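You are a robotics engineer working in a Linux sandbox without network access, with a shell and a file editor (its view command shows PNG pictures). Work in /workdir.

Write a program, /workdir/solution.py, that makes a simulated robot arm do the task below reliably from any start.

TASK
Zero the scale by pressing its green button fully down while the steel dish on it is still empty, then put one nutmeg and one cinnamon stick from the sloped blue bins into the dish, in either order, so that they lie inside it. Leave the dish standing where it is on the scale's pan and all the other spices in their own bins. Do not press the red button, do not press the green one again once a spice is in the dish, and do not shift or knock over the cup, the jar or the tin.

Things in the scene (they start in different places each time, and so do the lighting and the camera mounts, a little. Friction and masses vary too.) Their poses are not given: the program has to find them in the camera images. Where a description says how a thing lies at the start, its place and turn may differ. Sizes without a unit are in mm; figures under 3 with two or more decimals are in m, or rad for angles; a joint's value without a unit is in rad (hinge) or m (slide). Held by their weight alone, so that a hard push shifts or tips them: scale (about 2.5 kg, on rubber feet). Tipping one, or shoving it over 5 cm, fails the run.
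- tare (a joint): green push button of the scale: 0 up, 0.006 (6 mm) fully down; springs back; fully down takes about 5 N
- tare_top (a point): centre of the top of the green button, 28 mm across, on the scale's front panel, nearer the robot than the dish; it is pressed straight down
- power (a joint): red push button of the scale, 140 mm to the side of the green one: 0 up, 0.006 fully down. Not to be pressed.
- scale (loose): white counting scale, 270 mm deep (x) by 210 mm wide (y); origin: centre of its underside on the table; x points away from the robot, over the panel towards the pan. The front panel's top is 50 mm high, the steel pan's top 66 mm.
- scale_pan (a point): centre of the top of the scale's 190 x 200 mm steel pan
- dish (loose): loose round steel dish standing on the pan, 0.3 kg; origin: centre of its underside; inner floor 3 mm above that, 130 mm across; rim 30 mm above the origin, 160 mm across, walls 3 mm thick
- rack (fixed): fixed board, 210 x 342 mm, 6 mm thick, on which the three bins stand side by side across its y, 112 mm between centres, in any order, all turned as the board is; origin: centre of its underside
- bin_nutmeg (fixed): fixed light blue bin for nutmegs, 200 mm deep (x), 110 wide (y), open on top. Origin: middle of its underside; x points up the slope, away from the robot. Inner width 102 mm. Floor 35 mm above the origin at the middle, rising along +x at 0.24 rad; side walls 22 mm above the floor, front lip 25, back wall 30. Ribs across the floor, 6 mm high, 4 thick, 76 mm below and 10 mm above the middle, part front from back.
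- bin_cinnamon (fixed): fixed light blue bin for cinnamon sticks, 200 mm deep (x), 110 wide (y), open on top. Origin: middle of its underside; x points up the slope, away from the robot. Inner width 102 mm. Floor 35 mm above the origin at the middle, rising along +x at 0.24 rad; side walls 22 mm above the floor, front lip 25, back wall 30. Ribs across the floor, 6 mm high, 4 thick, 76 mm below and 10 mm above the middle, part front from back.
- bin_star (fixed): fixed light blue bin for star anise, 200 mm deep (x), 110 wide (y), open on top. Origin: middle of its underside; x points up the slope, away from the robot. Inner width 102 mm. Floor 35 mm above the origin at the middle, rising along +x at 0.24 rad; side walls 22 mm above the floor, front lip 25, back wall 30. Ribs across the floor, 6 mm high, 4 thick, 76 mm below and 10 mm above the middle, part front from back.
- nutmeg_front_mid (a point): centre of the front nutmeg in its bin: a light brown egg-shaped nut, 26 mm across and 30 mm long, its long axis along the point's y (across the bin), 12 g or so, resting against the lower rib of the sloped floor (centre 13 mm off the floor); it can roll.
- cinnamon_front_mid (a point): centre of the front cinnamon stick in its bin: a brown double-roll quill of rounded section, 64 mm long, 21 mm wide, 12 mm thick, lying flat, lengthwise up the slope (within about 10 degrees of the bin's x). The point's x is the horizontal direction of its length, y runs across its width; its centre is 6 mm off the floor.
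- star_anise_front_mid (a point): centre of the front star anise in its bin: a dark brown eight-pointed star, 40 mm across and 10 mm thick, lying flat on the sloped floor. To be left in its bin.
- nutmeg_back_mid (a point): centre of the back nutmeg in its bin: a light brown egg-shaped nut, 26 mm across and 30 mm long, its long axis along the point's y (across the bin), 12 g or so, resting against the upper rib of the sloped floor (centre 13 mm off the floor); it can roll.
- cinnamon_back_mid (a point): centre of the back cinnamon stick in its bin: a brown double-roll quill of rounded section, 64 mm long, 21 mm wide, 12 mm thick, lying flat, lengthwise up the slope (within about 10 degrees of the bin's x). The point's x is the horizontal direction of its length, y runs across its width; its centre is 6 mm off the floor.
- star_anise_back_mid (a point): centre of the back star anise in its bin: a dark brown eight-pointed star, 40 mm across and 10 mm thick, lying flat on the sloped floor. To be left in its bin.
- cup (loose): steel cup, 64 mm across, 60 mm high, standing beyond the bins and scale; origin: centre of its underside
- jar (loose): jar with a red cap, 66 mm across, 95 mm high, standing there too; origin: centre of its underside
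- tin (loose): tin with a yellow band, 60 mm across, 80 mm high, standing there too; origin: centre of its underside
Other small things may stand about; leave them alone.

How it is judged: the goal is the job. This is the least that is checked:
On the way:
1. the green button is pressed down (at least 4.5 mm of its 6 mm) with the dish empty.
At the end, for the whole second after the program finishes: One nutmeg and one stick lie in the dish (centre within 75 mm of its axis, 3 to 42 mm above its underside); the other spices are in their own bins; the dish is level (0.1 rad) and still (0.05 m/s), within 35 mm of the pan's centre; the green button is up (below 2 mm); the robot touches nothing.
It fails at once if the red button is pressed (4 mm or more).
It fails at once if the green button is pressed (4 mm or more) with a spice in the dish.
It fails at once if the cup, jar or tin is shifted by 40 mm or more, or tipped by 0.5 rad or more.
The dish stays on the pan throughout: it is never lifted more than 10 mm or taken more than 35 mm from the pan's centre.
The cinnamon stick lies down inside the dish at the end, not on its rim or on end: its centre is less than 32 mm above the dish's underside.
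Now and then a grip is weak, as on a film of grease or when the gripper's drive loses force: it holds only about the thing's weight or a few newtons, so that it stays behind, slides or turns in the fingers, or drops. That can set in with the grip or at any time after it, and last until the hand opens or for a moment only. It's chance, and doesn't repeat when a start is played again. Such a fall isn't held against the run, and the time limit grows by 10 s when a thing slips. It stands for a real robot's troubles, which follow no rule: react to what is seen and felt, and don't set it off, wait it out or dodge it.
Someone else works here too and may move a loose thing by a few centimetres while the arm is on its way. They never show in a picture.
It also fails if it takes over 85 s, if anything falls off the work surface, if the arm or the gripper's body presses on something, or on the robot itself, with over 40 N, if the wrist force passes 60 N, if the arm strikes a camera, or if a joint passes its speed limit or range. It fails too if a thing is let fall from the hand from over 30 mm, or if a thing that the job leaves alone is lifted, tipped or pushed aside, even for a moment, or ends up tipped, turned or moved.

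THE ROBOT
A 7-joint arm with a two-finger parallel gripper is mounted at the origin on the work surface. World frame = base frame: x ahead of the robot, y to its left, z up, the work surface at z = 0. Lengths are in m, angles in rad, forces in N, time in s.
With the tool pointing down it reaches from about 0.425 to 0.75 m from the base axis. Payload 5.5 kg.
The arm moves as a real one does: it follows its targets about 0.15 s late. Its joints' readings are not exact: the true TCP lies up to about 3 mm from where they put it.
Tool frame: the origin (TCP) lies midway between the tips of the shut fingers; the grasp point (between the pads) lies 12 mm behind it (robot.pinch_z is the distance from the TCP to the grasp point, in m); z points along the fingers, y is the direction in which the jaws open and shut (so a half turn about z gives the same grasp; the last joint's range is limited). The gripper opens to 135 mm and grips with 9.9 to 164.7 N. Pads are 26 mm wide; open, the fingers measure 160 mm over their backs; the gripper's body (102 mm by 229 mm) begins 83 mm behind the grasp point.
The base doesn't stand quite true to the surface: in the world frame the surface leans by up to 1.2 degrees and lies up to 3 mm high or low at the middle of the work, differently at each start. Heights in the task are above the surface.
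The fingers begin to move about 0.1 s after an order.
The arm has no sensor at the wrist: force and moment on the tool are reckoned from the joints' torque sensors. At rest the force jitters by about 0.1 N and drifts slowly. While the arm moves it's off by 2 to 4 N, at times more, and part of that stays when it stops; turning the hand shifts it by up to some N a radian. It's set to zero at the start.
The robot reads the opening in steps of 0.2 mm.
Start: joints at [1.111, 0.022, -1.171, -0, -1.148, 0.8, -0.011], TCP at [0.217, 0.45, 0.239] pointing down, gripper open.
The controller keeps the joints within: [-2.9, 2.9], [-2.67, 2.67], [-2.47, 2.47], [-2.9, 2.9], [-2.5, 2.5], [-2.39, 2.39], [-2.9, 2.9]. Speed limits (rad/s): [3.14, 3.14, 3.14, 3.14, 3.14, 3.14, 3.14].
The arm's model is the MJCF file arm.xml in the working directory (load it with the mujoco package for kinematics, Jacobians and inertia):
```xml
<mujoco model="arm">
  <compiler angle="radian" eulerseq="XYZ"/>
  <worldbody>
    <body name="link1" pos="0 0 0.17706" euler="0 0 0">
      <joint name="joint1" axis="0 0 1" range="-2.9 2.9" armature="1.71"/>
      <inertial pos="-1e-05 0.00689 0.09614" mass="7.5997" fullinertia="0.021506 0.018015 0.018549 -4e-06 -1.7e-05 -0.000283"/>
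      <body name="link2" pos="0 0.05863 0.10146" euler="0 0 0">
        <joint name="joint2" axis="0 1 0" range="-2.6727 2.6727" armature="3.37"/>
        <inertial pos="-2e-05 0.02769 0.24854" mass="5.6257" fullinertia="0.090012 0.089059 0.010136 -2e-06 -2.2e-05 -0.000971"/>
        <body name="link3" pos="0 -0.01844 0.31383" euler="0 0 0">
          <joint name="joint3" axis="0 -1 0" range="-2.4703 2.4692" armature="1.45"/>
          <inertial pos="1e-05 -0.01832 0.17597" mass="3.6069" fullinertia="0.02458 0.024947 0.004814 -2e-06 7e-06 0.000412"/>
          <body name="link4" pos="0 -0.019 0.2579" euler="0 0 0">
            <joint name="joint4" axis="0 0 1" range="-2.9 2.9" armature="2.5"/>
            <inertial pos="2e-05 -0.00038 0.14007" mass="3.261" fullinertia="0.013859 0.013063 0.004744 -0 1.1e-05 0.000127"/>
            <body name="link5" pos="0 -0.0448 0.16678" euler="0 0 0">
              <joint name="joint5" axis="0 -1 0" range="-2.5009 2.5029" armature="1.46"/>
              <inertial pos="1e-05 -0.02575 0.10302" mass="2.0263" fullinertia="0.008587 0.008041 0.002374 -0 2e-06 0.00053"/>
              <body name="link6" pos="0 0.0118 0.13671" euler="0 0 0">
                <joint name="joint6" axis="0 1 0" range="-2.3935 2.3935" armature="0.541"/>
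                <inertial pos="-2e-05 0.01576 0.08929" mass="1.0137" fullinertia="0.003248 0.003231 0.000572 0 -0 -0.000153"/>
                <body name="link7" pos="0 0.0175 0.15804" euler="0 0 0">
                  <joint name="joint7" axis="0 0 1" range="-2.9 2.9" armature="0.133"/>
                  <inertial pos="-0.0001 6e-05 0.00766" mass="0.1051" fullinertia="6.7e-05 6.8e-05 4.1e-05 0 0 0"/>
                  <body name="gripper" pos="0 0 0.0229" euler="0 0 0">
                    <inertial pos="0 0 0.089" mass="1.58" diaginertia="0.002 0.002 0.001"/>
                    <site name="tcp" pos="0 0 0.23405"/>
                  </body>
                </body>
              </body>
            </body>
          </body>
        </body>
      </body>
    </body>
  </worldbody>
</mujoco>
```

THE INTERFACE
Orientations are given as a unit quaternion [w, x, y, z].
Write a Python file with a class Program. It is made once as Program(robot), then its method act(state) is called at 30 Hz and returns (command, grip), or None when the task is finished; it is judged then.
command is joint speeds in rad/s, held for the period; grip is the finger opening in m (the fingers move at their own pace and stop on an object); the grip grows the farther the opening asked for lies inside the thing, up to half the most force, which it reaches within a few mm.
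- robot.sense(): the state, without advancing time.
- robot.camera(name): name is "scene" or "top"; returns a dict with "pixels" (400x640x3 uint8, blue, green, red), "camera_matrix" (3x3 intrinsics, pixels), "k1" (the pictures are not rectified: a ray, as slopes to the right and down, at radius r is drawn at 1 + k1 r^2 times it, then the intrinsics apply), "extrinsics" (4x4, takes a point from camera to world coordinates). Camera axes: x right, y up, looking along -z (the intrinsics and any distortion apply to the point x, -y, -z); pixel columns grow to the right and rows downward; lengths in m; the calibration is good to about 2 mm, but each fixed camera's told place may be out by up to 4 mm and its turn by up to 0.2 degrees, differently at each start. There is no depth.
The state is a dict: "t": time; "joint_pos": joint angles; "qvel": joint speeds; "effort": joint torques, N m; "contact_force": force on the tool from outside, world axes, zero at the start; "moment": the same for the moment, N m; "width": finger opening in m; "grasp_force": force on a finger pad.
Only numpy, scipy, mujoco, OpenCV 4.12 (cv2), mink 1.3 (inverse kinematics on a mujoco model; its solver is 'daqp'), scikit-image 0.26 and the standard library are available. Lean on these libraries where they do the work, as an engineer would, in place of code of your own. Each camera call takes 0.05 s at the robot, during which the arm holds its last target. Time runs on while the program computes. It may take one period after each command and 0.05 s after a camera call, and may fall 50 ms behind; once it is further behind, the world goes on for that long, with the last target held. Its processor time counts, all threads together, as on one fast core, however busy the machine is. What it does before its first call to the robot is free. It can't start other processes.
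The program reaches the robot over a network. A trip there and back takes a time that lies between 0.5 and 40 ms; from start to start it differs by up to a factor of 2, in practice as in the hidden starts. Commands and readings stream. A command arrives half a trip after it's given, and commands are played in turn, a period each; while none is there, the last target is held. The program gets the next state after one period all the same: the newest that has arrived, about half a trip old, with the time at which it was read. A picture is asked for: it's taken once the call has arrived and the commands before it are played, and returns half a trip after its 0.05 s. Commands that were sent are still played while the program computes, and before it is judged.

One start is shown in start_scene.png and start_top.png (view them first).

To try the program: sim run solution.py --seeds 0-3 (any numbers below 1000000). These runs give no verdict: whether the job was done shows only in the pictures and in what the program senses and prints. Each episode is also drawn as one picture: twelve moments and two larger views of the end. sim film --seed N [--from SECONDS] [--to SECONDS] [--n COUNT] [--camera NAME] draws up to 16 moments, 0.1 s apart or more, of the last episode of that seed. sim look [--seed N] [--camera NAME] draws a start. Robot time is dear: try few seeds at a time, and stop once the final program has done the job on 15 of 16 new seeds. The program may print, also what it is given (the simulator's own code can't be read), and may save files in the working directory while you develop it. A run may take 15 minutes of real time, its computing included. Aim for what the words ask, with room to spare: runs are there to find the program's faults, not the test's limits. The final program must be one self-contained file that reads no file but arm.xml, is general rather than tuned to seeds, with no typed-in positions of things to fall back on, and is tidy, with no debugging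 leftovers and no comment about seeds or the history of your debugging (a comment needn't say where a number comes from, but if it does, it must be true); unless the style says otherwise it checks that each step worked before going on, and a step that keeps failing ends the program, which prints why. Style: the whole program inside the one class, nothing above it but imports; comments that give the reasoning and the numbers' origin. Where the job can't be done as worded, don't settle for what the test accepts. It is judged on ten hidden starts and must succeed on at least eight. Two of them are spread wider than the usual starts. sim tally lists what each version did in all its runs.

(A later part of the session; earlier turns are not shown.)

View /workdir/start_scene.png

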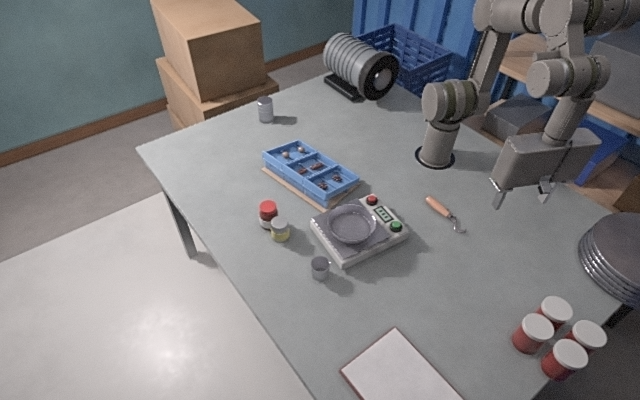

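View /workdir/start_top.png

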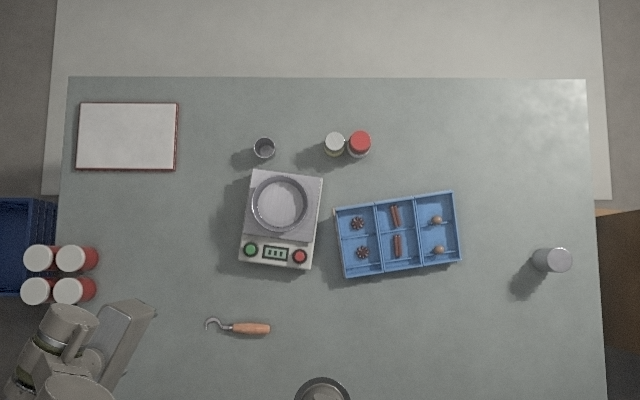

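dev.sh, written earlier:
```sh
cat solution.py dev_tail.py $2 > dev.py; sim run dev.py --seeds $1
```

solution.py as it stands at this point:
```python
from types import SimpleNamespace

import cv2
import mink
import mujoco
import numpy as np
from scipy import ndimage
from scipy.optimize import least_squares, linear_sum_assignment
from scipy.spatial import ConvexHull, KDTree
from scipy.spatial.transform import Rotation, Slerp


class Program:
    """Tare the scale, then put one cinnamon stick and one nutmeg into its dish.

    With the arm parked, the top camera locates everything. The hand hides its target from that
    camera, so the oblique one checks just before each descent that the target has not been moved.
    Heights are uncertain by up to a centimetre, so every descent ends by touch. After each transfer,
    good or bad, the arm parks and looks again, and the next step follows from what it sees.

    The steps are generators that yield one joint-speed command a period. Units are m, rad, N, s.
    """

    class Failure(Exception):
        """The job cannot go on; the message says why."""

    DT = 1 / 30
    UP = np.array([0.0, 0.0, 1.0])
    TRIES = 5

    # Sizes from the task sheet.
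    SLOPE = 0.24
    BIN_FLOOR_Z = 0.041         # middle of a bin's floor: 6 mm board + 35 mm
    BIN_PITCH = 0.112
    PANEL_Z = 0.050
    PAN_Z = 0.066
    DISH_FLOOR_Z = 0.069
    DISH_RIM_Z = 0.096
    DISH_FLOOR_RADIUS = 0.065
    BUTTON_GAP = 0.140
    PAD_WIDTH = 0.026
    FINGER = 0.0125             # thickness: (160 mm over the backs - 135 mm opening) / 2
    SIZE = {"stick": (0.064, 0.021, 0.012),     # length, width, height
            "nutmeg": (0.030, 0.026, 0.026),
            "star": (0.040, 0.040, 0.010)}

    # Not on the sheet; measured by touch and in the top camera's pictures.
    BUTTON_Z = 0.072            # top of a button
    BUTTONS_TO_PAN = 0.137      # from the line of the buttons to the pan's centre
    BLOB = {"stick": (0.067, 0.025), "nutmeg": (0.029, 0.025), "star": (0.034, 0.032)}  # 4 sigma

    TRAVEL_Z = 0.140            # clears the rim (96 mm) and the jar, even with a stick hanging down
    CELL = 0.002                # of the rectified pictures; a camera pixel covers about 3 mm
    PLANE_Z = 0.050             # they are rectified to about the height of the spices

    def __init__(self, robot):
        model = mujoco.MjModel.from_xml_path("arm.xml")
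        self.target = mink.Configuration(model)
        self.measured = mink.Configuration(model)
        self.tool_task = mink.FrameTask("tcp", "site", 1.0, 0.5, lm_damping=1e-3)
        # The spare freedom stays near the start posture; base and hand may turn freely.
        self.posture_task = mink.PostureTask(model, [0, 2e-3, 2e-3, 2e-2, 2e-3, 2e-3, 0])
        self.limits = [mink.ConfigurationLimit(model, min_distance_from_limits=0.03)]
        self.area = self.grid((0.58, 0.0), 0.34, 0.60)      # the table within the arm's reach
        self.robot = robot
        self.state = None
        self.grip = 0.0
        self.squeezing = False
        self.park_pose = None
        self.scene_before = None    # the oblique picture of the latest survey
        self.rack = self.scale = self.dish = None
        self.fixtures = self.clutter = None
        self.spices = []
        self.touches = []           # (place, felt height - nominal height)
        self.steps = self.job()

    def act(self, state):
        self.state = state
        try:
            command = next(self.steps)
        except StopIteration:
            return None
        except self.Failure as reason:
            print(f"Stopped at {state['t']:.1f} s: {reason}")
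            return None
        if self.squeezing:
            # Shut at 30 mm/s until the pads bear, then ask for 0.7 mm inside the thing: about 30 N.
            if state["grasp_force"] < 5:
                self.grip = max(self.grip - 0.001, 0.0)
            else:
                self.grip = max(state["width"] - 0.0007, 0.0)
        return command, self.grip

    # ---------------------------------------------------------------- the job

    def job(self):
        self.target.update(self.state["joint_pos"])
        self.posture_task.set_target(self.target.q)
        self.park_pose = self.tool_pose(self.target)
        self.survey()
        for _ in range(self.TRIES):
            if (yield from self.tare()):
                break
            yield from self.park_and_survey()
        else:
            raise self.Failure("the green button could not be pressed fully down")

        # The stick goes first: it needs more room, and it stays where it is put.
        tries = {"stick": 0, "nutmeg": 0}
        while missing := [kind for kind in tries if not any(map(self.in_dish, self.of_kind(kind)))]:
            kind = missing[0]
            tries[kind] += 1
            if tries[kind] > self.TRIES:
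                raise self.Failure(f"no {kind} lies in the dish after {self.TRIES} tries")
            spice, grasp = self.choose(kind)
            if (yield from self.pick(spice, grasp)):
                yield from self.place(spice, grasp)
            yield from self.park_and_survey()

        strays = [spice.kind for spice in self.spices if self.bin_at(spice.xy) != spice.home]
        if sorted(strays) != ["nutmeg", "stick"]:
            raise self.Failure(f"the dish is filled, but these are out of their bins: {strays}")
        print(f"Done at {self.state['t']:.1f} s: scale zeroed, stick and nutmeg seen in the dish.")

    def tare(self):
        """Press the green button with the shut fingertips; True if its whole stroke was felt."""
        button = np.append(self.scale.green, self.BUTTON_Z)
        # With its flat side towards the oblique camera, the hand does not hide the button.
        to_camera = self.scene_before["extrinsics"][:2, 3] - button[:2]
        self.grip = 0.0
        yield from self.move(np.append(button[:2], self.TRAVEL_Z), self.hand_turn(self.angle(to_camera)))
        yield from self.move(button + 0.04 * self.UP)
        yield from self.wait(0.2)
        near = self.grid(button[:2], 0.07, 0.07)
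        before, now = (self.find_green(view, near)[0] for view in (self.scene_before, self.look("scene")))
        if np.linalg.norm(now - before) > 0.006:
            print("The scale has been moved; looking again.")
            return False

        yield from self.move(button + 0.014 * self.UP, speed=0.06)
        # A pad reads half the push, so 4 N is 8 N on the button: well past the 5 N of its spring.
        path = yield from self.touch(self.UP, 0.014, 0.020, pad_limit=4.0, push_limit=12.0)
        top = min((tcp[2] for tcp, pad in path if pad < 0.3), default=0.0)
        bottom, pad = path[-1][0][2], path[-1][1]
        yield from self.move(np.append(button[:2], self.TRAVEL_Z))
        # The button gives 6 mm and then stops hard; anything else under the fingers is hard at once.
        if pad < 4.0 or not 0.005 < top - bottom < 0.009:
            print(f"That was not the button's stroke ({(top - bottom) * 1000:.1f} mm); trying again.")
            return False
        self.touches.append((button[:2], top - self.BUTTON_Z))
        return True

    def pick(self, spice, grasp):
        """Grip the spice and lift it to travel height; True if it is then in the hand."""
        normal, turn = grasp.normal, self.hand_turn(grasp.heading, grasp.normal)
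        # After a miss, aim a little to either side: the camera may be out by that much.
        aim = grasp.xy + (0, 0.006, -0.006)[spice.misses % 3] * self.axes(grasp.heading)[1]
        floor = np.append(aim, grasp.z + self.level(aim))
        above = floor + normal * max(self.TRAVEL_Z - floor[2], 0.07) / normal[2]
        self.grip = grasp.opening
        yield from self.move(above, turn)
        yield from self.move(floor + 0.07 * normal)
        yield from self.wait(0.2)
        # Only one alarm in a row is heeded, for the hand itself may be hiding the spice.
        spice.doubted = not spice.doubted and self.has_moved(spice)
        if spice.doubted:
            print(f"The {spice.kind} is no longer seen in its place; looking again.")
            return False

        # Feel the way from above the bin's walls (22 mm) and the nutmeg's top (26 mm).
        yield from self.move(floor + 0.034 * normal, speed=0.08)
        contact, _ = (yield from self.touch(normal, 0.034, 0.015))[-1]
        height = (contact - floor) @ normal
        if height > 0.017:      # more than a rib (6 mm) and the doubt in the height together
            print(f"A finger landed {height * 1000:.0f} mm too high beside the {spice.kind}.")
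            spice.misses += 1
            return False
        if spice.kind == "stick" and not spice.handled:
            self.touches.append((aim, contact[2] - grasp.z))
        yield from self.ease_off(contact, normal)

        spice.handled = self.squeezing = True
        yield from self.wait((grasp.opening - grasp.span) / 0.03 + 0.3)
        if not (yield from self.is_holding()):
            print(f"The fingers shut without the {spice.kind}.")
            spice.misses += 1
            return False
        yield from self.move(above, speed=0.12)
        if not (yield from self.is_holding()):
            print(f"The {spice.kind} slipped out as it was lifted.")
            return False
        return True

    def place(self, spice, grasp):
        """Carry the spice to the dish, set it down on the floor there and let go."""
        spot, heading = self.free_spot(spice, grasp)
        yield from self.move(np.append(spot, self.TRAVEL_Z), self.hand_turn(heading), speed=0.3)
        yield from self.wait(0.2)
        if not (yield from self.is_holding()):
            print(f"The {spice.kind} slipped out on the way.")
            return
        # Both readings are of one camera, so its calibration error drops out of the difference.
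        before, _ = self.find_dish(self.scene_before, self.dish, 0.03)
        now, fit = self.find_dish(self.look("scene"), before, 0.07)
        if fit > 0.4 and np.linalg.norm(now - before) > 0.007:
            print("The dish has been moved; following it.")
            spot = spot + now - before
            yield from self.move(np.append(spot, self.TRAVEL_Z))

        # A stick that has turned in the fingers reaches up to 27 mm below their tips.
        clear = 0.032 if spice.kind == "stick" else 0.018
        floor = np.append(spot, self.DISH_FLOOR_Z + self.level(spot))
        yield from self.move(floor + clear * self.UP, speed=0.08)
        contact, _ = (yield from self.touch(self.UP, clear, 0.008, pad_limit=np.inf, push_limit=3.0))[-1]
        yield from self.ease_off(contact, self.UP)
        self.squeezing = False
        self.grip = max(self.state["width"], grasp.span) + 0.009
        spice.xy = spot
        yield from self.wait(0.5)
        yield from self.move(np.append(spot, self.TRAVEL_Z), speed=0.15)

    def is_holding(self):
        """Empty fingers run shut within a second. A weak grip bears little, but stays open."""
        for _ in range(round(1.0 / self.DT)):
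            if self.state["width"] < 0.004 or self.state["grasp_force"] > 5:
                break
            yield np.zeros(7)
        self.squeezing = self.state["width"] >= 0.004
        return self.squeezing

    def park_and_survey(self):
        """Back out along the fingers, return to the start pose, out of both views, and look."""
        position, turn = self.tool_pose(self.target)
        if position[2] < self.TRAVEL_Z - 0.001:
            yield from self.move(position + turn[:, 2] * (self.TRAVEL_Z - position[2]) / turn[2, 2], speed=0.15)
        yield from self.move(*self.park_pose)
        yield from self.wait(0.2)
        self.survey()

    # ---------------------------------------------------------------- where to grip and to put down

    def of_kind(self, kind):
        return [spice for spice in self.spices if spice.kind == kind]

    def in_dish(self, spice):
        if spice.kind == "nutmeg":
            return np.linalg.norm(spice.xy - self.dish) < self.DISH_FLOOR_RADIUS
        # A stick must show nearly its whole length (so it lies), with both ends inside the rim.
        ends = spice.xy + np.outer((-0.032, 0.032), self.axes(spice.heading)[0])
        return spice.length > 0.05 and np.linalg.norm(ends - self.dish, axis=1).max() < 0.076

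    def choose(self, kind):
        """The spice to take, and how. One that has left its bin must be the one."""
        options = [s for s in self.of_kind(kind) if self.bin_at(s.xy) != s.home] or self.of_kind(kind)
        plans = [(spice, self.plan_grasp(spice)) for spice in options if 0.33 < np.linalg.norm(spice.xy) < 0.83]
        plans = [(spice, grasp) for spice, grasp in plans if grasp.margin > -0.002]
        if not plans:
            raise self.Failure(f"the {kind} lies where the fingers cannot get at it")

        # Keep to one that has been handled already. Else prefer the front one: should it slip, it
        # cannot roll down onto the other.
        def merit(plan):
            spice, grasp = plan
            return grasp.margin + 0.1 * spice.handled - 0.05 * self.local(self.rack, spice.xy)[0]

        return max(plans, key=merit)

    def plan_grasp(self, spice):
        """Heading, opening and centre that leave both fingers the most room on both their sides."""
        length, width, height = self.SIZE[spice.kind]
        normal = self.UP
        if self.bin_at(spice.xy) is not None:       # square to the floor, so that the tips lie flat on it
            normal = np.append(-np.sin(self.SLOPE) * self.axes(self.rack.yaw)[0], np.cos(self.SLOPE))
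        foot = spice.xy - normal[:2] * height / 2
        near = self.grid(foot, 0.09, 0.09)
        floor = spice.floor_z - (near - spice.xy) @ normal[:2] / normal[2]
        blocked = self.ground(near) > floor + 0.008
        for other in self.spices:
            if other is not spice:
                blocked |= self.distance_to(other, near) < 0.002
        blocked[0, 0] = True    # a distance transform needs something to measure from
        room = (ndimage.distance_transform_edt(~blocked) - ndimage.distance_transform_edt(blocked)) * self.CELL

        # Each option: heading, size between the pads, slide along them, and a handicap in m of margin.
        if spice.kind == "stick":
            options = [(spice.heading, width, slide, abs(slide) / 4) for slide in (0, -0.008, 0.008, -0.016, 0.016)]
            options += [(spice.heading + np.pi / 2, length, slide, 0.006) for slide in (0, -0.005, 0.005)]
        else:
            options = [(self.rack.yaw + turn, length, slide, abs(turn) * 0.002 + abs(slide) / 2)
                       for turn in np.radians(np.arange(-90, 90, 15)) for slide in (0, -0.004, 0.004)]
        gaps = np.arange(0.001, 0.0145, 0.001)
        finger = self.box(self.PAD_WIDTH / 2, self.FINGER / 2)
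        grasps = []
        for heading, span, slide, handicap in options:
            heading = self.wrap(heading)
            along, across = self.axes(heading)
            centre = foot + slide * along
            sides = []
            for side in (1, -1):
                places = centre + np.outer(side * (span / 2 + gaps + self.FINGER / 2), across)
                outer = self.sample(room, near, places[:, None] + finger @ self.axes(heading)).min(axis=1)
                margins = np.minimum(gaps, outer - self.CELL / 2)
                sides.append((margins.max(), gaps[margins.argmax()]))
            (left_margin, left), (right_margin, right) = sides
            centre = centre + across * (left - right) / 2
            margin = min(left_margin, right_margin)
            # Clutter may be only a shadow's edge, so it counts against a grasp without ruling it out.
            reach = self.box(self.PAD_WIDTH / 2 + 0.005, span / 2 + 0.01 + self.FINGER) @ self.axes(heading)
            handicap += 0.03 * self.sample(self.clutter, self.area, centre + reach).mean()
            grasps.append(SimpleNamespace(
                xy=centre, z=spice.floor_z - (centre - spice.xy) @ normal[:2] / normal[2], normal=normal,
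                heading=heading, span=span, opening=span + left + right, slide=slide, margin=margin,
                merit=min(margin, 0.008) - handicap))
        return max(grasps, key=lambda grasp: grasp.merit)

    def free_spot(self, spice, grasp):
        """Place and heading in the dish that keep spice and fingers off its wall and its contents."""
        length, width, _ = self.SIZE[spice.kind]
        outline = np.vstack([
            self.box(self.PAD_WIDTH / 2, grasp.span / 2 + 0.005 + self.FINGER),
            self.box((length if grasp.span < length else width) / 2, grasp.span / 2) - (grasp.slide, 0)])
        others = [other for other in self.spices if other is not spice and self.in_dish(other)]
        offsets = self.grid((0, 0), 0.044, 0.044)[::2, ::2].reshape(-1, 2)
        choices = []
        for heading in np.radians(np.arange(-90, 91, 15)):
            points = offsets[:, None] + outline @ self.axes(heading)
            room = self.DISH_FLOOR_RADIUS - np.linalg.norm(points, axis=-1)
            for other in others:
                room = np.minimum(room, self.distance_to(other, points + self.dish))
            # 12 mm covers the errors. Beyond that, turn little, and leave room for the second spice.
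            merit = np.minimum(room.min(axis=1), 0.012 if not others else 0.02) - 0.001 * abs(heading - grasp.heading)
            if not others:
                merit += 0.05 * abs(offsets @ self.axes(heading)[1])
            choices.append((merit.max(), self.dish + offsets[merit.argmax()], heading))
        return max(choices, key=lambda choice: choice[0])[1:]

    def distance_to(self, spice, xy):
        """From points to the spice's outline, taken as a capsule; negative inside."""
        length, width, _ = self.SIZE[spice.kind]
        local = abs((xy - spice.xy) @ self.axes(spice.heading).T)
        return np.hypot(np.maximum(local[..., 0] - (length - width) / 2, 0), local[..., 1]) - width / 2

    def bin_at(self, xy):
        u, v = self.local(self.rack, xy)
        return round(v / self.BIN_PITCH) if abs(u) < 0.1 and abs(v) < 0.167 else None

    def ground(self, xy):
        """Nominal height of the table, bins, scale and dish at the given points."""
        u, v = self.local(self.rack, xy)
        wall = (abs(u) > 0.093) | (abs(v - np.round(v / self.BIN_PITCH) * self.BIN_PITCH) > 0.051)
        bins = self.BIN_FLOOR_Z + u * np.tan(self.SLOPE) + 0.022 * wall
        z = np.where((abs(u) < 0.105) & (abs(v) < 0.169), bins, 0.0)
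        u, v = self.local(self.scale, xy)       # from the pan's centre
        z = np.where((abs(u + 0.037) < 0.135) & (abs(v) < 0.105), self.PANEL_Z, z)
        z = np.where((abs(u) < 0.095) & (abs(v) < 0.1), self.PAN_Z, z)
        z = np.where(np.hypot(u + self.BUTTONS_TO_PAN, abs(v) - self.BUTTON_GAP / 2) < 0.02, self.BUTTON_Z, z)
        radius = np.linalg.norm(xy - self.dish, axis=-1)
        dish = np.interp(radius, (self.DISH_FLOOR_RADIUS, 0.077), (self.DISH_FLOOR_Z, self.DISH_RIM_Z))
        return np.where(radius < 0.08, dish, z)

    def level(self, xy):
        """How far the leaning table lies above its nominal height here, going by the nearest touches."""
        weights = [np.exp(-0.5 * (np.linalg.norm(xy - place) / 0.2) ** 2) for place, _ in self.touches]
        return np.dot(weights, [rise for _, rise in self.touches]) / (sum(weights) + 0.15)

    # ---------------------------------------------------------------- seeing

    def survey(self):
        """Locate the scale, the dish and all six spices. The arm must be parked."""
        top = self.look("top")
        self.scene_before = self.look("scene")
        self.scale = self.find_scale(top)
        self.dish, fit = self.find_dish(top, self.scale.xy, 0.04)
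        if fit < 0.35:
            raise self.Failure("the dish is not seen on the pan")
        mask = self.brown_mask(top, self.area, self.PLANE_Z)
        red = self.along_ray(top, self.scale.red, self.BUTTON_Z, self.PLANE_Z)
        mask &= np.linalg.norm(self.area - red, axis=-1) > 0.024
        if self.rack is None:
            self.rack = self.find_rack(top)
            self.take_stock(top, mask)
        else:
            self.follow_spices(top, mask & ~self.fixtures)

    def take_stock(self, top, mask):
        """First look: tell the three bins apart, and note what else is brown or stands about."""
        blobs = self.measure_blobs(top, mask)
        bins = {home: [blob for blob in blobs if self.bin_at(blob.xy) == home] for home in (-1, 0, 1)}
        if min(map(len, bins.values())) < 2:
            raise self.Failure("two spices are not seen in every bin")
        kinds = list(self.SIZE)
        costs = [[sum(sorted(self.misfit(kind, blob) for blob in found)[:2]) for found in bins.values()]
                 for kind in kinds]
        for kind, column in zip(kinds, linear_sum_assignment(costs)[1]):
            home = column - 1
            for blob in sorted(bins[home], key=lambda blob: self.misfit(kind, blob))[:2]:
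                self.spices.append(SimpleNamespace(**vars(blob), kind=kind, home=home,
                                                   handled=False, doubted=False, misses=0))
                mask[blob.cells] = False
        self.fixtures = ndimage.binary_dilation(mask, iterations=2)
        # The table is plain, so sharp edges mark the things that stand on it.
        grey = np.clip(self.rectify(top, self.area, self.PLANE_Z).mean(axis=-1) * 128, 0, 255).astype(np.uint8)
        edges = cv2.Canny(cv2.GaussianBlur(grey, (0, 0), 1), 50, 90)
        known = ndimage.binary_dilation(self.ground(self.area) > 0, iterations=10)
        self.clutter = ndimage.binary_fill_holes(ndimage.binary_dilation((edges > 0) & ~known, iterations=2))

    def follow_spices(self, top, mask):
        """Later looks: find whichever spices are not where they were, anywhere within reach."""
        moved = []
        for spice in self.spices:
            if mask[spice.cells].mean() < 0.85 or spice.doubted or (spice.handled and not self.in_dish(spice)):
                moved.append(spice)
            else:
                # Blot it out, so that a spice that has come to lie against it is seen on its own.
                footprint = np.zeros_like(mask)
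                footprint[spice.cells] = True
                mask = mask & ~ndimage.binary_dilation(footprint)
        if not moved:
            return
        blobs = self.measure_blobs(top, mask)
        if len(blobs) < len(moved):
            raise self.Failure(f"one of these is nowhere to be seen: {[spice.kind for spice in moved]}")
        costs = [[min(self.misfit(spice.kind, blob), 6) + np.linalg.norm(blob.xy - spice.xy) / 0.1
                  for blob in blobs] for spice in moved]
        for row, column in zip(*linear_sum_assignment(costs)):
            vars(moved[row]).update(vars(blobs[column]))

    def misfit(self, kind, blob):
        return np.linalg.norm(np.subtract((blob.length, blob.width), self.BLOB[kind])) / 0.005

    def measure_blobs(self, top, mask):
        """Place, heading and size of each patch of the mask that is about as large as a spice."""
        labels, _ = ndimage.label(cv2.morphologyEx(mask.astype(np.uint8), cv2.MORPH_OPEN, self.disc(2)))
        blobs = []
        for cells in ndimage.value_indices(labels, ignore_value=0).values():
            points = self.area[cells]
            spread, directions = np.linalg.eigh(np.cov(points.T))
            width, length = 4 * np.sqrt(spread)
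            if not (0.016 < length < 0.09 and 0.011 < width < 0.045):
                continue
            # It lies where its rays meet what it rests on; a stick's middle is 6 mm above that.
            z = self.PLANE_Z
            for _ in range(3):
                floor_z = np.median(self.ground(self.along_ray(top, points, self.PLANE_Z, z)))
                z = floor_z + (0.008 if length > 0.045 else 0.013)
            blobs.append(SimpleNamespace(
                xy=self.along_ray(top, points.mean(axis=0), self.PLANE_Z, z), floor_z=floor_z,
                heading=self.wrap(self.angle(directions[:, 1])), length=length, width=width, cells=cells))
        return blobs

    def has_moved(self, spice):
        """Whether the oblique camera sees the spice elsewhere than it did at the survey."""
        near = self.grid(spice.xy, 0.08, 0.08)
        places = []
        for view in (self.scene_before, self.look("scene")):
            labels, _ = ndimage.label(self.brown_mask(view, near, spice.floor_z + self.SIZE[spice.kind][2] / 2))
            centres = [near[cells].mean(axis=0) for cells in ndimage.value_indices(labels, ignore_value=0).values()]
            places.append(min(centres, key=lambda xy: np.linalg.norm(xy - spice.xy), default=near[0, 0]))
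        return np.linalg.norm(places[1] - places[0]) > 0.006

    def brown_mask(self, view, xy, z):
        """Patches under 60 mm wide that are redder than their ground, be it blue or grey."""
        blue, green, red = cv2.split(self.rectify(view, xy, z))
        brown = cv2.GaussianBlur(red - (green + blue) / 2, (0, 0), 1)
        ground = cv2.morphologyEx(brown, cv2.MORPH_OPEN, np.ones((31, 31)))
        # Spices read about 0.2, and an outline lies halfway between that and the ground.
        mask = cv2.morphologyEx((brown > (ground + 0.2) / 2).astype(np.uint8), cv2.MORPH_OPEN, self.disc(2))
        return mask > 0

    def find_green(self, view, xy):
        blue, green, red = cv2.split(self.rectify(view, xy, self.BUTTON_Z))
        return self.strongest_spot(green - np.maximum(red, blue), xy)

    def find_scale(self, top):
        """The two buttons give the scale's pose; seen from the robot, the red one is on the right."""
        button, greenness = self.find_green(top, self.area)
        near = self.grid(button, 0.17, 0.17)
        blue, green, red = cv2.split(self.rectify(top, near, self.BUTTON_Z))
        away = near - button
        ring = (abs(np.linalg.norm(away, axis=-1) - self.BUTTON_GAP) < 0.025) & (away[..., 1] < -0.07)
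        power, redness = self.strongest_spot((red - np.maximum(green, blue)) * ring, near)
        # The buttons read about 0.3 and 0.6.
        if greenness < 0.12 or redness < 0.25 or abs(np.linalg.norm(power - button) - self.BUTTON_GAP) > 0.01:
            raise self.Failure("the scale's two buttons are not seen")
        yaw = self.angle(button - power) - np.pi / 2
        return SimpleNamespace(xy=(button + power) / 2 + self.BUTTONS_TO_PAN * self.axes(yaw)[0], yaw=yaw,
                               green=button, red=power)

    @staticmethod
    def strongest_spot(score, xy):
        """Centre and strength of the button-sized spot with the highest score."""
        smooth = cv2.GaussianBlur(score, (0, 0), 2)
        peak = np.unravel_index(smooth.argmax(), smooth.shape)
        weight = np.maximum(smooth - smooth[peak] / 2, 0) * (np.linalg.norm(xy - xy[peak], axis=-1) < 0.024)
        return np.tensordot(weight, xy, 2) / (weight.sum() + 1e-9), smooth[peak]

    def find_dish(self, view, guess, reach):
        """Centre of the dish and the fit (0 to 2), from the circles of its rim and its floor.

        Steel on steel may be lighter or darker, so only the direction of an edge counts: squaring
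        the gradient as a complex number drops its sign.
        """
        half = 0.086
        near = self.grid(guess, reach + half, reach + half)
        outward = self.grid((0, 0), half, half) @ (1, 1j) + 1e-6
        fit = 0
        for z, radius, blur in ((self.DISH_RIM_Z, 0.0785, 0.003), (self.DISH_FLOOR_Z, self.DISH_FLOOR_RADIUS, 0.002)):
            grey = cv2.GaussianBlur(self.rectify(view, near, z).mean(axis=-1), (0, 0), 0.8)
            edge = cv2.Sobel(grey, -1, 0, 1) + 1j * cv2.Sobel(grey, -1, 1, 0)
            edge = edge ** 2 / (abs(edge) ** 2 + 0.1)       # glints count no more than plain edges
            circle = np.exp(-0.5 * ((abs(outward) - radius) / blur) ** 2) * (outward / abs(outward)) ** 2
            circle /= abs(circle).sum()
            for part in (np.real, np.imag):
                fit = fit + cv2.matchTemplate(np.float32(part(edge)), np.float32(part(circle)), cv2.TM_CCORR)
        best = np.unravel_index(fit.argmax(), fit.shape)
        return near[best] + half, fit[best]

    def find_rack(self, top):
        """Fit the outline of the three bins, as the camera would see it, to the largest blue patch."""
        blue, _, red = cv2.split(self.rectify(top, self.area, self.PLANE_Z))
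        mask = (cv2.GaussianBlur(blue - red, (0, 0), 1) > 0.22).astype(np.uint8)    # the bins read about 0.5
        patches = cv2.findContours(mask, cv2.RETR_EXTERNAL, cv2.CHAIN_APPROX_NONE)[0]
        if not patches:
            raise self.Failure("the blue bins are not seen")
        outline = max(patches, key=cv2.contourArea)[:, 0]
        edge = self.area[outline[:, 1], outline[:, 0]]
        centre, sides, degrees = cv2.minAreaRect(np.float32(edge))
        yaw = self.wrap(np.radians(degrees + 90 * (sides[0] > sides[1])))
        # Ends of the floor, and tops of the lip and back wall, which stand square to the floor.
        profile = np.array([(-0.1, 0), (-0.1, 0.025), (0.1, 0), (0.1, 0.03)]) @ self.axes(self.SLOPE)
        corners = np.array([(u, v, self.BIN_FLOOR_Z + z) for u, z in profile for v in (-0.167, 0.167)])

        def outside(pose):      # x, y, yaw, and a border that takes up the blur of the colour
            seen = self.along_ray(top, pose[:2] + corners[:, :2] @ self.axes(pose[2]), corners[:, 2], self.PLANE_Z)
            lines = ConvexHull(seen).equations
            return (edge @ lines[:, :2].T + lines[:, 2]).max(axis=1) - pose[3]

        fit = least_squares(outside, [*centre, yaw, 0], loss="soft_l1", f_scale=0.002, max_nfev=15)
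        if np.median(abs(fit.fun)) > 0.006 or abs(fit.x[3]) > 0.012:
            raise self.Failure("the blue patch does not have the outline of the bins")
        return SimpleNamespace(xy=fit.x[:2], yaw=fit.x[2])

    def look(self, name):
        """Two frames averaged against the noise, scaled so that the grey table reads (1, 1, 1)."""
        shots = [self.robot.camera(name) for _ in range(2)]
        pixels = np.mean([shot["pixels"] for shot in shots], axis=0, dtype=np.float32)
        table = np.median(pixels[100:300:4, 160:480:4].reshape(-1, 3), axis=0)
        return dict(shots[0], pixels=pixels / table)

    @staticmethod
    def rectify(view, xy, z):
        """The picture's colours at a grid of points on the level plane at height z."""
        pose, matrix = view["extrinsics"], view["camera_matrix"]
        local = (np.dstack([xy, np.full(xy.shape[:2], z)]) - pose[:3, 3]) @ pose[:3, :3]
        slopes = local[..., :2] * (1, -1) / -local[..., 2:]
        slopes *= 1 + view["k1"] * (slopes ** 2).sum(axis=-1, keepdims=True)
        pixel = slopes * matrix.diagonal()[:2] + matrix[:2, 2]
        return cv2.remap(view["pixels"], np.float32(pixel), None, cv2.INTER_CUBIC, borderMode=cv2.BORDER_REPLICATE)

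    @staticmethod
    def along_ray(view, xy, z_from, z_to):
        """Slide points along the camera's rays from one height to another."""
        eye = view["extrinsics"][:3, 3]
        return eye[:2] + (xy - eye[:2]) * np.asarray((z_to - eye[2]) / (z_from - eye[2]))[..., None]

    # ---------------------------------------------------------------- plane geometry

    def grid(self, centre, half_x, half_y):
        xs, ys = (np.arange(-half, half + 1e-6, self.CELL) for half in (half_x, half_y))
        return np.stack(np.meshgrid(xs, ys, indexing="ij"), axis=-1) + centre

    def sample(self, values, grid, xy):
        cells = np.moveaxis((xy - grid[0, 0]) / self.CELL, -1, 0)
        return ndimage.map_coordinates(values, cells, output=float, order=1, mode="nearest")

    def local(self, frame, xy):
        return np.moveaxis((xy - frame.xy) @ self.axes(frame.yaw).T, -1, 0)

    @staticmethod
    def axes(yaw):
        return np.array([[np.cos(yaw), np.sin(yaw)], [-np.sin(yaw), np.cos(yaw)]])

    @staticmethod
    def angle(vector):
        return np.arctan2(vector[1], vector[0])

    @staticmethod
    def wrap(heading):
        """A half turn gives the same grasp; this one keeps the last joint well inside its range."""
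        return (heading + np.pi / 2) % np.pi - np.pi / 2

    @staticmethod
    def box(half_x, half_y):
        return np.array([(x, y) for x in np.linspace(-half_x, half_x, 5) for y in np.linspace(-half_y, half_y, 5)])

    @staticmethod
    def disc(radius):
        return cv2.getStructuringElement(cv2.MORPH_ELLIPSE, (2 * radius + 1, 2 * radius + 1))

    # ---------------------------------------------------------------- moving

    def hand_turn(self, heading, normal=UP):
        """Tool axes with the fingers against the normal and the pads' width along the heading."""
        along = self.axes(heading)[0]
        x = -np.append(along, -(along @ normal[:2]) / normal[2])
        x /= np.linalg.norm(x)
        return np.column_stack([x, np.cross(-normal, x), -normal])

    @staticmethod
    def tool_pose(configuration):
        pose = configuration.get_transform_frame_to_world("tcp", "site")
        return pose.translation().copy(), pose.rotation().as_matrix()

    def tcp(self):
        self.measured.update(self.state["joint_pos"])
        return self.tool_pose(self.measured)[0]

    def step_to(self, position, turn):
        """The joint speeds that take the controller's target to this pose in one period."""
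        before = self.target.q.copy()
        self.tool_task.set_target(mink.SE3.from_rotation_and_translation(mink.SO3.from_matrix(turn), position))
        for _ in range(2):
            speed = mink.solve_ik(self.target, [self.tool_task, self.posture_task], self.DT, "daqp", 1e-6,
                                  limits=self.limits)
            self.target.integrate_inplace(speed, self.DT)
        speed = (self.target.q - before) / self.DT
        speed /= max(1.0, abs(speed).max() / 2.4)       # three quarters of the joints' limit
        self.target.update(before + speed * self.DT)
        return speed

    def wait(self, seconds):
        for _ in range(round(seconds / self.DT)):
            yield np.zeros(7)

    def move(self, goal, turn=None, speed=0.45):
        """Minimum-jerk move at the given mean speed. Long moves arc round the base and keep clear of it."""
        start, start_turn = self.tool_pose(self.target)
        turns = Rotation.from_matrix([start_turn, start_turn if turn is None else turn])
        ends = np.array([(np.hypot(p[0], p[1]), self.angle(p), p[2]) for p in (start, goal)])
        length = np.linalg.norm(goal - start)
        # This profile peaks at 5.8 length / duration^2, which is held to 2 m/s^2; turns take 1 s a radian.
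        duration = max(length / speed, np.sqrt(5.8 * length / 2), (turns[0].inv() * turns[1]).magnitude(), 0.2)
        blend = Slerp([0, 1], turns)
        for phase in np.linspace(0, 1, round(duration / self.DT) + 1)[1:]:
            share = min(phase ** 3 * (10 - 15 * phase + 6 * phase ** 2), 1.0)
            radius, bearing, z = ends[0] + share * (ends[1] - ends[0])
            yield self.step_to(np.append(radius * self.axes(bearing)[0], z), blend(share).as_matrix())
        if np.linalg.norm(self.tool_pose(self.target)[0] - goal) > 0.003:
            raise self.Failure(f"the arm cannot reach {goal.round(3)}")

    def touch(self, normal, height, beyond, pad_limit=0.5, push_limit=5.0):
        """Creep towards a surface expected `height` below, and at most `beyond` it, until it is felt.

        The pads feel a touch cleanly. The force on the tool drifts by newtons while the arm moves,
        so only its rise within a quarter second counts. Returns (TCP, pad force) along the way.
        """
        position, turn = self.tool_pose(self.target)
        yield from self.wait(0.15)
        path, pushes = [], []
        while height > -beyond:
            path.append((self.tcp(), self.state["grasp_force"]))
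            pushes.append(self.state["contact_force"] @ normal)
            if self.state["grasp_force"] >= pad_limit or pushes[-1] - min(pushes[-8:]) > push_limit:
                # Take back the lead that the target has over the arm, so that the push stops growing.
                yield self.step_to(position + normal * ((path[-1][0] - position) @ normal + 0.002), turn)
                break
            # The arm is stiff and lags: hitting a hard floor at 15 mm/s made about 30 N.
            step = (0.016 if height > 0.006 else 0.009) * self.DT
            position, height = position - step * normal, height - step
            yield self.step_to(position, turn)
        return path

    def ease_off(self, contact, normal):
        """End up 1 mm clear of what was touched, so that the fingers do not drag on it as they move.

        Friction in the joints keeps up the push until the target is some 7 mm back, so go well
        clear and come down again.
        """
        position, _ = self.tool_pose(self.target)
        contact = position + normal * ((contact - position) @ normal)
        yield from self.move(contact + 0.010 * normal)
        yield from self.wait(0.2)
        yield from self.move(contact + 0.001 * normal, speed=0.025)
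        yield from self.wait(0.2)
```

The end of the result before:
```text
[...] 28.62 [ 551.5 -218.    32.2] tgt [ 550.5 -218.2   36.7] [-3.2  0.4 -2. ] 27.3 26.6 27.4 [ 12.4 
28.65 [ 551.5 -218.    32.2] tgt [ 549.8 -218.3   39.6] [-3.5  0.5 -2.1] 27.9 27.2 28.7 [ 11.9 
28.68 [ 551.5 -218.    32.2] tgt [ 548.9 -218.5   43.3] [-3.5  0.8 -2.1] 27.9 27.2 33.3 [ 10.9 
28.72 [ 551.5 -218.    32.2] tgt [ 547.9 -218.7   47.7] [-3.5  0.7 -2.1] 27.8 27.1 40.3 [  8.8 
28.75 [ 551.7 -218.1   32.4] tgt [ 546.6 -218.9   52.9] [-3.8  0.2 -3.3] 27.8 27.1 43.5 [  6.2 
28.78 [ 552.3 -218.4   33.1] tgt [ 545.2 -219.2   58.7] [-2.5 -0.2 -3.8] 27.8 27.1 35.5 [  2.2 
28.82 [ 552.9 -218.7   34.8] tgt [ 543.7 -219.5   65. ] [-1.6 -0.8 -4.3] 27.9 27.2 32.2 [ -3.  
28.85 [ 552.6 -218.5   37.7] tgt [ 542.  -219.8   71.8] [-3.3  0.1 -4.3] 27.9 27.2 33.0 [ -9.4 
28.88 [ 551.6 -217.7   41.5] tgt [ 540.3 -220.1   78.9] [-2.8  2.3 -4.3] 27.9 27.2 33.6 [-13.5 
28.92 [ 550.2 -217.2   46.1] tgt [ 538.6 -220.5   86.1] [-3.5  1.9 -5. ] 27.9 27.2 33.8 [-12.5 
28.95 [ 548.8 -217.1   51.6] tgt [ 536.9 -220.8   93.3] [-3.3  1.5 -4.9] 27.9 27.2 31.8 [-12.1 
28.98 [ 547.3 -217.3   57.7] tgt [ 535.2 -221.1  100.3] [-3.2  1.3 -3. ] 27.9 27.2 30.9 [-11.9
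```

```bash
cd /workdir; python - <<'E'
s=open('solution.py').read()
s=s.replace('''        self.steps = self.job()
''','''        self.bias = np.zeros(2)     # where the top camera sees a thing - where the arm finds it
        self.steps = self.job()
''')
s=s.replace('''            if (yield from self.pick(spice, grasp)):
                yield from self.place(spice, grasp)
            yield from self.park_and_survey()
''','''            put_down = None
            if (yield from self.pick(spice, grasp)):
                put_down = yield from self.place(spice, grasp)
            yield from self.park_and_survey()
            if put_down and kind == "stick":
                self.calibrate(spice, *put_down)
''')
s=s.replace('''        aim = grasp.xy + (0,''','''        aim = grasp.xy - self.bias + (0,''')
s=s.replace('''set it down on the floor there and let go."""
        spot, heading = self.free_spot(spice, grasp)
''','''set it down and let go. Returns (place, heading), or None if lost."""
        spot, heading = self.free_spot(spice, grasp)
        spot = spot - self.bias
''')
s=s.replace('''on the way.")
            return
''','''on the way.")
            return None
''')
s=s.replace('''        yield from self.move(np.append(spot, self.TRAVEL_Z), speed=0.15)
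''','''        yield from self.move(np.append(spot, self.TRAVEL_Z), speed=0.15)
        return spot, heading

    def calibrate(self, stick, spot, heading):
        """The jaws centred the stick, so where it is seen tells the camera's error across them.

        That is the direction in which the nutmeg's bin leaves the fingers only about 8 mm. A stick
        that has turned, or is further off than the camera can be, has moved and tells nothing.
        """
        across = self.axes(heading)[1]
        error = (stick.xy - spot) @ across
        if self.in_dish(stick) and abs(self.wrap(stick.heading - heading)) < 0.08 and abs(error) < 0.011:
            self.bias = error * across
''')
s=s.replace('''BLOB = {"stick": (0.067, 0.025), "nutmeg": (0.029, 0.025),''','''BLOB = {"stick": (0.069, 0.027), "nutmeg": (0.030, 0.026),''')
open('solution.py','w').write(s)
s=open('dev_tail.py').read()
s=s.replace("'lvl',","'bias',self.bias,'lvl',")
s=s.replace("'eased',","'eased',")
open('dev_tail.py','w').write(s)
E
time bash dev.sh 3-10
```

```text
seed 3: ran (39.92 s, 0.05 s of it while the program computed)
  peaks (forces smoothed over 0.04 s; joint_speed as a share of its limit): {'wrist_N': 18.36, 'joint_speed': 0.76}
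  printed:
    data/run_15459_19322.pkl
      0.0 survey dish [656.1, 221.5] green [532.7, 320.6]
      5.0 touch [533.3, 320.9, 63.0] vs expected -9.0 stroke 6.6
      5.5 pick stick [536.0, -27.9] z 32.7 bias [0.0, 0.0] lvl -1.4 margin 10.0 open 45.0 h 0.15
      10.8 touch [538.6, -25.9, 28.5] vs expected -3.0 stroke 0.2
      11.7    eased 5.8 max 7.6 peak 18.8 left -1.1 pad 0.0
      13.8 picked True f 31.3 20.3
      18.0 touch [648.0, 242.0, 69.3] vs expected 2.9 stroke -69.3
      19.0    eased 3.6 max 6.7 peak 10.4 left -0.3 pad 31.3
      21.4 survey dish [656.1, 221.5] green [532.7, 320.6] stick [647.3, 237.3] 69.0 [77.0, 31.4]
      21.4 pick nutmeg [513.2, -248.3] z 25.9 bias [1.0, -3.7] lvl -3.2 margin 10.3 open 53.0 h 0.03
      27.1 touch [515.1, -244.6, 25.1] vs expected 2.4 stroke 0.3
      28.1    eased 5.4 max 7.5 peak 8.7 left -1.5 pad 0.0
      30.1 picked True f 30.6 27.9
      33.7 touch [663.3, 205.3, 74.9] vs expected 8.6 stroke -74.9
      34.7    eased 3.5 max 6.8 peak 14.0 left -1.8 pad 30.6
      38.2 survey dish [656.1, 221.6] green [532.7, 320.7] stick [647.3, 237.3] 69.0 [77.0, 31.4] nutmeg [662.0, 201.2] 69.0 [32.6, 26.7]
    Done at 38.2 s: scale zeroed, stick and nutmeg seen in the dish.
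seed 4: ran (39.26 s, 0.2 s of it while the program computed)
  peaks (forces smoothed over 0.04 s; joint_speed as a share of its limit): {'wrist_N': 18.51, 'joint_speed': 0.76}
  printed:
    data/run_15459_19324.pkl
      0.0 survey dish [603.0, -233.1] green [480.9, -150.2]
      4.8 touch [481.4, -150.3, 70.2] vs expected -1.8 stroke 6.4
      5.3 pick stick [541.1, 211.6] z 33.0 bias [0.0, 0.0] lvl 2.5 margin 12.8 open 48.0 h -0.11
      10.4 touch [543.5, 211.0, 34.7] vs expected -1.1 stroke 0.2
      11.4    eased 5.7 max 7.2 peak 21.9 left 3.6 pad 0.0
      13.5 picked True f 31.3 20.3
      18.4 touch [611.5, -213.0, 73.2] vs expected 0.6 stroke -73.2
      19.4    eased 3.5 max 6.9 peak 10.2 left -0.2 pad 31.3
      22.2 survey dish [603.0, -233.0] green [480.9, -150.1] stick [608.8, -215.6] 69.0 [75.2, 30.2]
      22.2 pick nutmeg [491.8, 101.8] z 26.1 bias [-0.8, -2.9] lvl 2.4 margin 9.0 open 52.0 h -0.17
      27.2 touch [495.2, 106.5, 34.6] vs expected 6.2 stroke 0.3
      28.2    eased 6.3 max 7.7 peak 17.7 left 1.4 pad 0.0
      30.1 picked True f 28.4 27.1
      33.7 touch [596.2, -250.4, 80.0] vs expected 7.3 stroke -80.0
      34.7    eased 3.6 max 7.1 peak 13.3 left -0.2 pad 29.1
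      37.5 survey dish [605.0, -235.1] green [480.9, -150.2] stick [608.8, -215.6] 69.0 [75.2, 30.2] nutmeg [592.7, -252.0] 69.0 [35.3, 29.4]
    Done at 37.5 s: scale zeroed, stick and nutmeg seen in the dish.
seed 5: ran (38.9 s, 0.12 s of it while the program computed)
  peaks (forces smoothed over 0.04 s; joint_speed as a share of its limit): {'wrist_N': 18.35, 'joint_speed': 0.56}
  printed:
    data/run_15459_19323.pkl
      0.0 survey dish [669.1, 176.7] green [551.6, 278.4]
      4.4 touch [552.1, 278.7, 68.7] vs expected -3.3 stroke 6.6
      4.8 pick stick [428.4, -264.5] z 32.9 bias [0.0, 0.0] lvl 0.4 margin 10.0 open 45.0 h -0.16
      10.8 touch [432.2, -263.2, 27.2] vs expected -6.4 stroke 0.3
      11.7    eased 6.1 max 7.6 peak 20.8 left 1.0 pad 0.0
      13.8 picked True f 31.3 20.3
      19.0 touch [676.9, 197.2, 72.0] vs expected 0.6 stroke -72.0
      20.0    eased 3.5 max 6.7 peak 12.3 left 1.7 pad 31.3
      22.5 survey dish [669.1, 176.7] green [551.6, 278.3] stick [676.5, 195.3] 69.0 [74.2, 31.6]
      22.5 pick nutmeg [418.7, -37.3] z 25.9 bias [-0.4, -1.5] lvl -2.4 margin 9.0 open 52.0 h -0.09
      27.4 touch [421.5, -34.1, 30.0] vs expected 6.5 stroke 0.3
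      28.3    eased 5.3 max 8.0 peak 16.1 left -0.2 pad 0.0
      30.3 picked True f 30.4 27.9
      33.9 touch [665.4, 158.2, 77.0] vs expected 5.8 stroke -77.0
      34.8    eased 3.5 max 6.9 peak 8.5 left 0.1 pad 30.4
      37.2 survey dish [669.1, 176.7] green [551.6, 278.4] stick [676.5, 195.3] 69.0 [74.2, 31.6] nutmeg [663.3, 155.3] 69.0 [33.9, 29.0]
    Done at 37.2 s: scale zeroed, stick and nutmeg seen in the dish.
seed 6: ran (49.03 s, 0.22 s of it while the program computed)
  peaks (forces smoothed over 0.04 s; joint_speed as a share of its limit): {'wrist_N': 20.79, 'joint_speed': 0.71}
  printed:
    data/run_15458_19325.pkl
      0.0 survey dish [589.0, -202.9] green [463.1, -123.8]
      4.8 touch [463.5, -123.9, 69.4] vs expected -2.6 stroke 6.5
      5.2 pick stick [497.6, 3.3] z 32.8 bias [0.0, 0.0] lvl 3.3 margin 11.4 open 47.0 h 0.06
      10.0 touch [499.8, 4.0, 35.9] vs expected -0.3 stroke 0.2
      11.0    eased 6.1 max 7.8 peak 18.3 left -0.2 pad 0.0
    The stick slipped out as it was lifted.
      13.2 picked False f 0.0 3.7
      14.6 survey dish [589.0, -202.8] green [463.0, -123.8] stick [495.2, 1.2] 32.0 [65.6, 25.2]
      14.6 pick stick [495.2, 1.2] z 32.3 bias [0.0, 0.0] lvl 3.2 margin 10.3 open 46.0 h 0.06
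      20.2 touch [497.3, 3.1, 35.3] vs expected -0.3 stroke 0.2
      21.2    eased 6.1 max 7.7 peak 23.4 left 0.5 pad 0.0
      23.2 picked True f 25.9 20.3
      27.3 touch [581.5, -183.1, 74.0] vs expected 1.8 stroke -74.0
      28.3    eased 3.3 max 6.8 peak 7.8 left -0.0 pad 28.8
      31.1 survey dish [589.0, -203.0] green [463.1, -123.8] stick [580.7, -185.7] 69.0 [72.1, 29.2]
      31.1 pick nutmeg [473.5, 121.0] z 26.2 bias [0.0, -2.9] lvl 3.0 margin 10.0 open 52.0 h -0.05
      35.9 touch [475.6, 123.0, 35.6] vs expected 6.4 stroke 0.4
      36.8    eased 6.1 max 7.8 peak 12.9 left -2.2 pad 0.0
      38.8 picked True f 30.2 27.9
      42.5 touch [589.7, -223.9, 77.2] vs expected 5.0 stroke -77.2
      43.5    eased 3.4 max 7.0 peak 8.7 left 0.6 pad 30.2
      47.4 survey dish [589.0, -202.9] green [463.0, -123.8] stick [580.7, -185.7] 69.0 [72.1, 29.2] nutmeg [588.5, -227.4] 69.0 [30.1, 28.4]
    Done at 47.4 s: scale zeroed, stick and nutmeg seen in the dish.
seed 7: ran (38.48 s, 0.27 s of it while the program computed)
  peaks (forces smoothed over 0.04 s; joint_speed as a share of its limit): {'wrist_N': 21.76, 'joint_speed': 0.58}
  printed:
    data/run_15540_22803.pkl
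      0.0 survey dish [673.2, 228.5] green [538.6, 295.4]
      4.4 touch [539.2, 295.8, 70.4] vs expected -1.6 stroke 6.5
      4.9 pick stick [583.9, -32.1] z 33.0 bias [0.0, 0.0] lvl 3.1 margin 11.0 open 46.0 h -0.20
      10.2 touch [587.2, -30.6, 33.0] vs expected -3.4 stroke 0.2
      11.2    eased 5.9 max 7.3 peak 21.2 left 0.1 pad 0.0
      13.2 picked True f 31.3 20.3
      17.4 touch [681.6, 248.8, 75.6] vs expected 3.6 stroke -75.6
      18.3    eased 3.9 max 7.0 peak 13.4 left 0.9 pad 31.3
      20.9 survey dish [673.3, 228.4] green [538.7, 295.5] stick [680.6, 246.8] 69.0 [71.9, 29.5]
      20.9 pick nutmeg [530.1, -251.5] z 26.2 bias [-0.5, -1.7] lvl 0.2 margin 9.0 open 52.0 h -0.11
      26.9 touch [533.9, -248.8, 27.8] vs expected 1.4 stroke 0.2
      27.9    eased 5.7 max 7.5 peak 9.2 left -0.1 pad 0.0
      29.9 picked True f 30.6 27.9
      33.4 touch [670.2, 210.2, 80.6] vs expected 8.8 stroke -80.6
      34.4    eased 3.7 max 7.0 peak 16.7 left -0.0 pad 30.6
      36.7 survey dish [673.3, 228.5] green [538.7, 295.5] stick [680.6, 246.8] 69.0 [71.9, 29.5] nutmeg [668.0, 205.2] 69.0 [31.7, 28.9]
    Done at 36.7 s: scale zeroed, stick and nutmeg seen in the dish.
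seed 8: ran (39.66 s, 0.15 s of it while the program computed)
  peaks (forces smoothed over 0.04 s; joint_speed as a share of its limit): {'wrist_N': 26.89, 'joint_speed': 0.76}
  printed:
    data/run_15541_22806.pkl
      0.0 survey dish [619.0, -267.3] green [491.0, -179.0]
      5.4 touch [491.4, -179.2, 66.0] vs expected -6.0 stroke 6.4
      5.8 pick stick [461.7, 19.7] z 33.3 bias [0.0, 0.0] lvl 0.3 margin 10.3 open 46.0 h 0.05
      10.8 touch [463.9, 21.4, 33.3] vs expected -0.5 stroke 0.2
      11.7    eased 6.1 max 7.8 peak 27.1 left -1.3 pad 0.0
      13.8 picked True f 31.3 20.3
      18.4 touch [611.2, -248.3, 69.4] vs expected 0.1 stroke -69.4
      19.4    eased 3.8 max 6.8 peak 9.8 left -0.8 pad 31.3
      22.4 survey dish [619.0, -267.5] green [491.0, -179.2] stick [609.4, -249.7] 69.0 [72.4, 30.6]
      22.4 pick nutmeg [418.8, 130.6] z 26.2 bias [0.0, -2.4] lvl 0.1 margin 10.0 open 53.0 h 0.11
      27.1 touch [421.0, 135.0, 32.3] vs expected 5.9 stroke 0.3
      28.1    eased 5.8 max 8.0 peak 14.9 left 1.5 pad 0.0
      30.1 picked True f 30.2 27.9
      34.0 touch [619.3, -289.4, 75.0] vs expected 5.8 stroke -75.0
      34.9    eased 3.8 max 7.0 peak 10.4 left 1.9 pad 30.2
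      37.9 survey dish [619.0, -267.5] green [491.1, -179.1] stick [609.4, -249.7] 69.0 [72.4, 30.6] nutmeg [619.0, -294.9] 69.0 [33.2, 29.8]
    Done at 37.9 s: scale zeroed, stick and nutmeg seen in the dish.
seed 9: ran (41.29 s, 0.16 s of it while the program computed)
  peaks (forces smoothed over 0.04 s; joint_speed as a share of its limit): {'wrist_N': 17.64, 'joint_speed': 0.76}
  printed:
    data/run_15542_22809.pkl
      0.0 survey dish [611.7, 265.5] green [460.3, 292.3]
      4.8 touch [460.7, 292.6, 64.3] vs expected -7.7 stroke 6.4
      5.3 pick stick [550.8, -221.0] z 32.5 bias [0.0, 0.0] lvl -0.2 margin 13.0 open 48.0 h 0.13
      10.2 touch [552.3, -221.6, 34.8] vs expected 2.4 stroke 0.3
      11.2    eased 5.5 max 7.2 peak 14.9 left 1.2 pad 0.0
      13.3 picked True f 31.3 20.3
      18.7 touch [604.2, 285.7, 67.0] vs expected -1.1 stroke -67.0
      19.7    eased 3.5 max 6.8 peak 11.5 left 0.7 pad 31.3
      22.0 survey dish [611.7, 265.6] green [460.3, 292.3] stick [603.7, 283.2] 69.0 [72.7, 30.9]
      22.0 pick nutmeg [507.9, -107.1] z 25.6 bias [0.6, -2.1] lvl 1.5 margin 7.7 open 52.0 h 0.11
      27.6 touch [511.3, -107.8, 27.8] vs expected 0.6 stroke 0.3
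      28.6    eased 5.8 max 7.6 peak 20.0 left 1.1 pad 0.0
      30.6 picked True f 30.5 27.9
      35.0 touch [619.6, 247.9, 66.6] vs expected -1.6 stroke -66.6
      36.0    eased 3.5 max 6.8 peak 5.9 left -1.9 pad 30.5
      39.6 survey dish [611.7, 265.6] green [460.3, 292.3] stick [603.7, 283.2] 69.0 [72.7, 30.9] nutmeg [618.7, 255.2] 69.0 [33.1, 29.4]
    Done at 39.6 s: scale zeroed, stick and nutmeg seen in the dish.
seed 10: ran (40.88 s, 0.32 s of it while the program computed)
  peaks (forces smoothed over 0.04 s; joint_speed as a share of its limit): {'wrist_N': 19.39, 'joint_speed': 0.76}
  printed:
    data/run_15562_24003.pkl
      0.0 survey dish [612.1, -201.5] green [465.9, -156.0]
      5.3 touch [466.4, -156.1, 67.5] vs expected -4.5 stroke 6.4
      5.7 pick stick [487.2, 286.0] z 33.3 bias [0.0, 0.0] lvl 0.7 margin 10.1 open 46.0 h -0.07
      10.5 touch [488.6, 287.6, 37.6] vs expected 3.6 stroke 0.1
      11.5    eased 6.2 max 7.1 peak 18.6 left 0.6 pad 0.0
      13.5 picked True f 31.3 20.3
      18.8 touch [604.6, -181.7, 69.7] vs expected -1.1 stroke -69.7
      19.7    eased 3.6 max 6.6 peak 11.4 left 0.0 pad 31.3
      22.6 survey dish [612.2, -201.6] green [466.0, -156.1] stick [602.6, -181.3] 69.0 [71.4, 28.9]
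      22.6 pick nutmeg [442.7, 190.5] z 26.2 bias [-0.0, 0.2] lvl 3.4 margin 8.1 open 53.0 h -0.14
      27.5 touch [444.3, 187.9, 36.6] vs expected 7.1 stroke 0.5
      28.5    eased 6.4 max 7.6 peak 13.1 left 1.6 pad 0.0
      30.4 picked True f 30.6 27.9
      34.3 touch [612.8, -221.5, 75.0] vs expected 4.3 stroke -75.0
      35.3    eased 3.7 max 7.0 peak 12.1 left 1.8 pad 30.6
      39.1 survey dish [612.2, -201.5] green [466.0, -156.0] stick [602.6, -181.3] 69.0 [71.4, 28.9] nutmeg [610.7, -221.0] 69.0 [31.1, 26.8]
    Done at 39.1 s: scale zeroed, stick and nutmeg seen in the dish.
seed 3 drawn, picture: /workdir/pics/film_27_3.png
seed 4 drawn, picture: /workdir/pics/film_27_4.png
seed 5 drawn, picture: /workdir/pics/film_27_5.png
seed 6 drawn, picture: /workdir/pics/film_27_6.png
seed 7 drawn, picture: /workdir/pics/film_27_7.png
seed 8 drawn, picture: /workdir/pics/film_27_8.png
seed 9 drawn, picture: /workdir/pics/film_27_9.png
seed 10 drawn, picture: /workdir/pics/film_27_10.png
8 run

real	3m10.998s
user	0m0.031s
sys	0m0.008s
```

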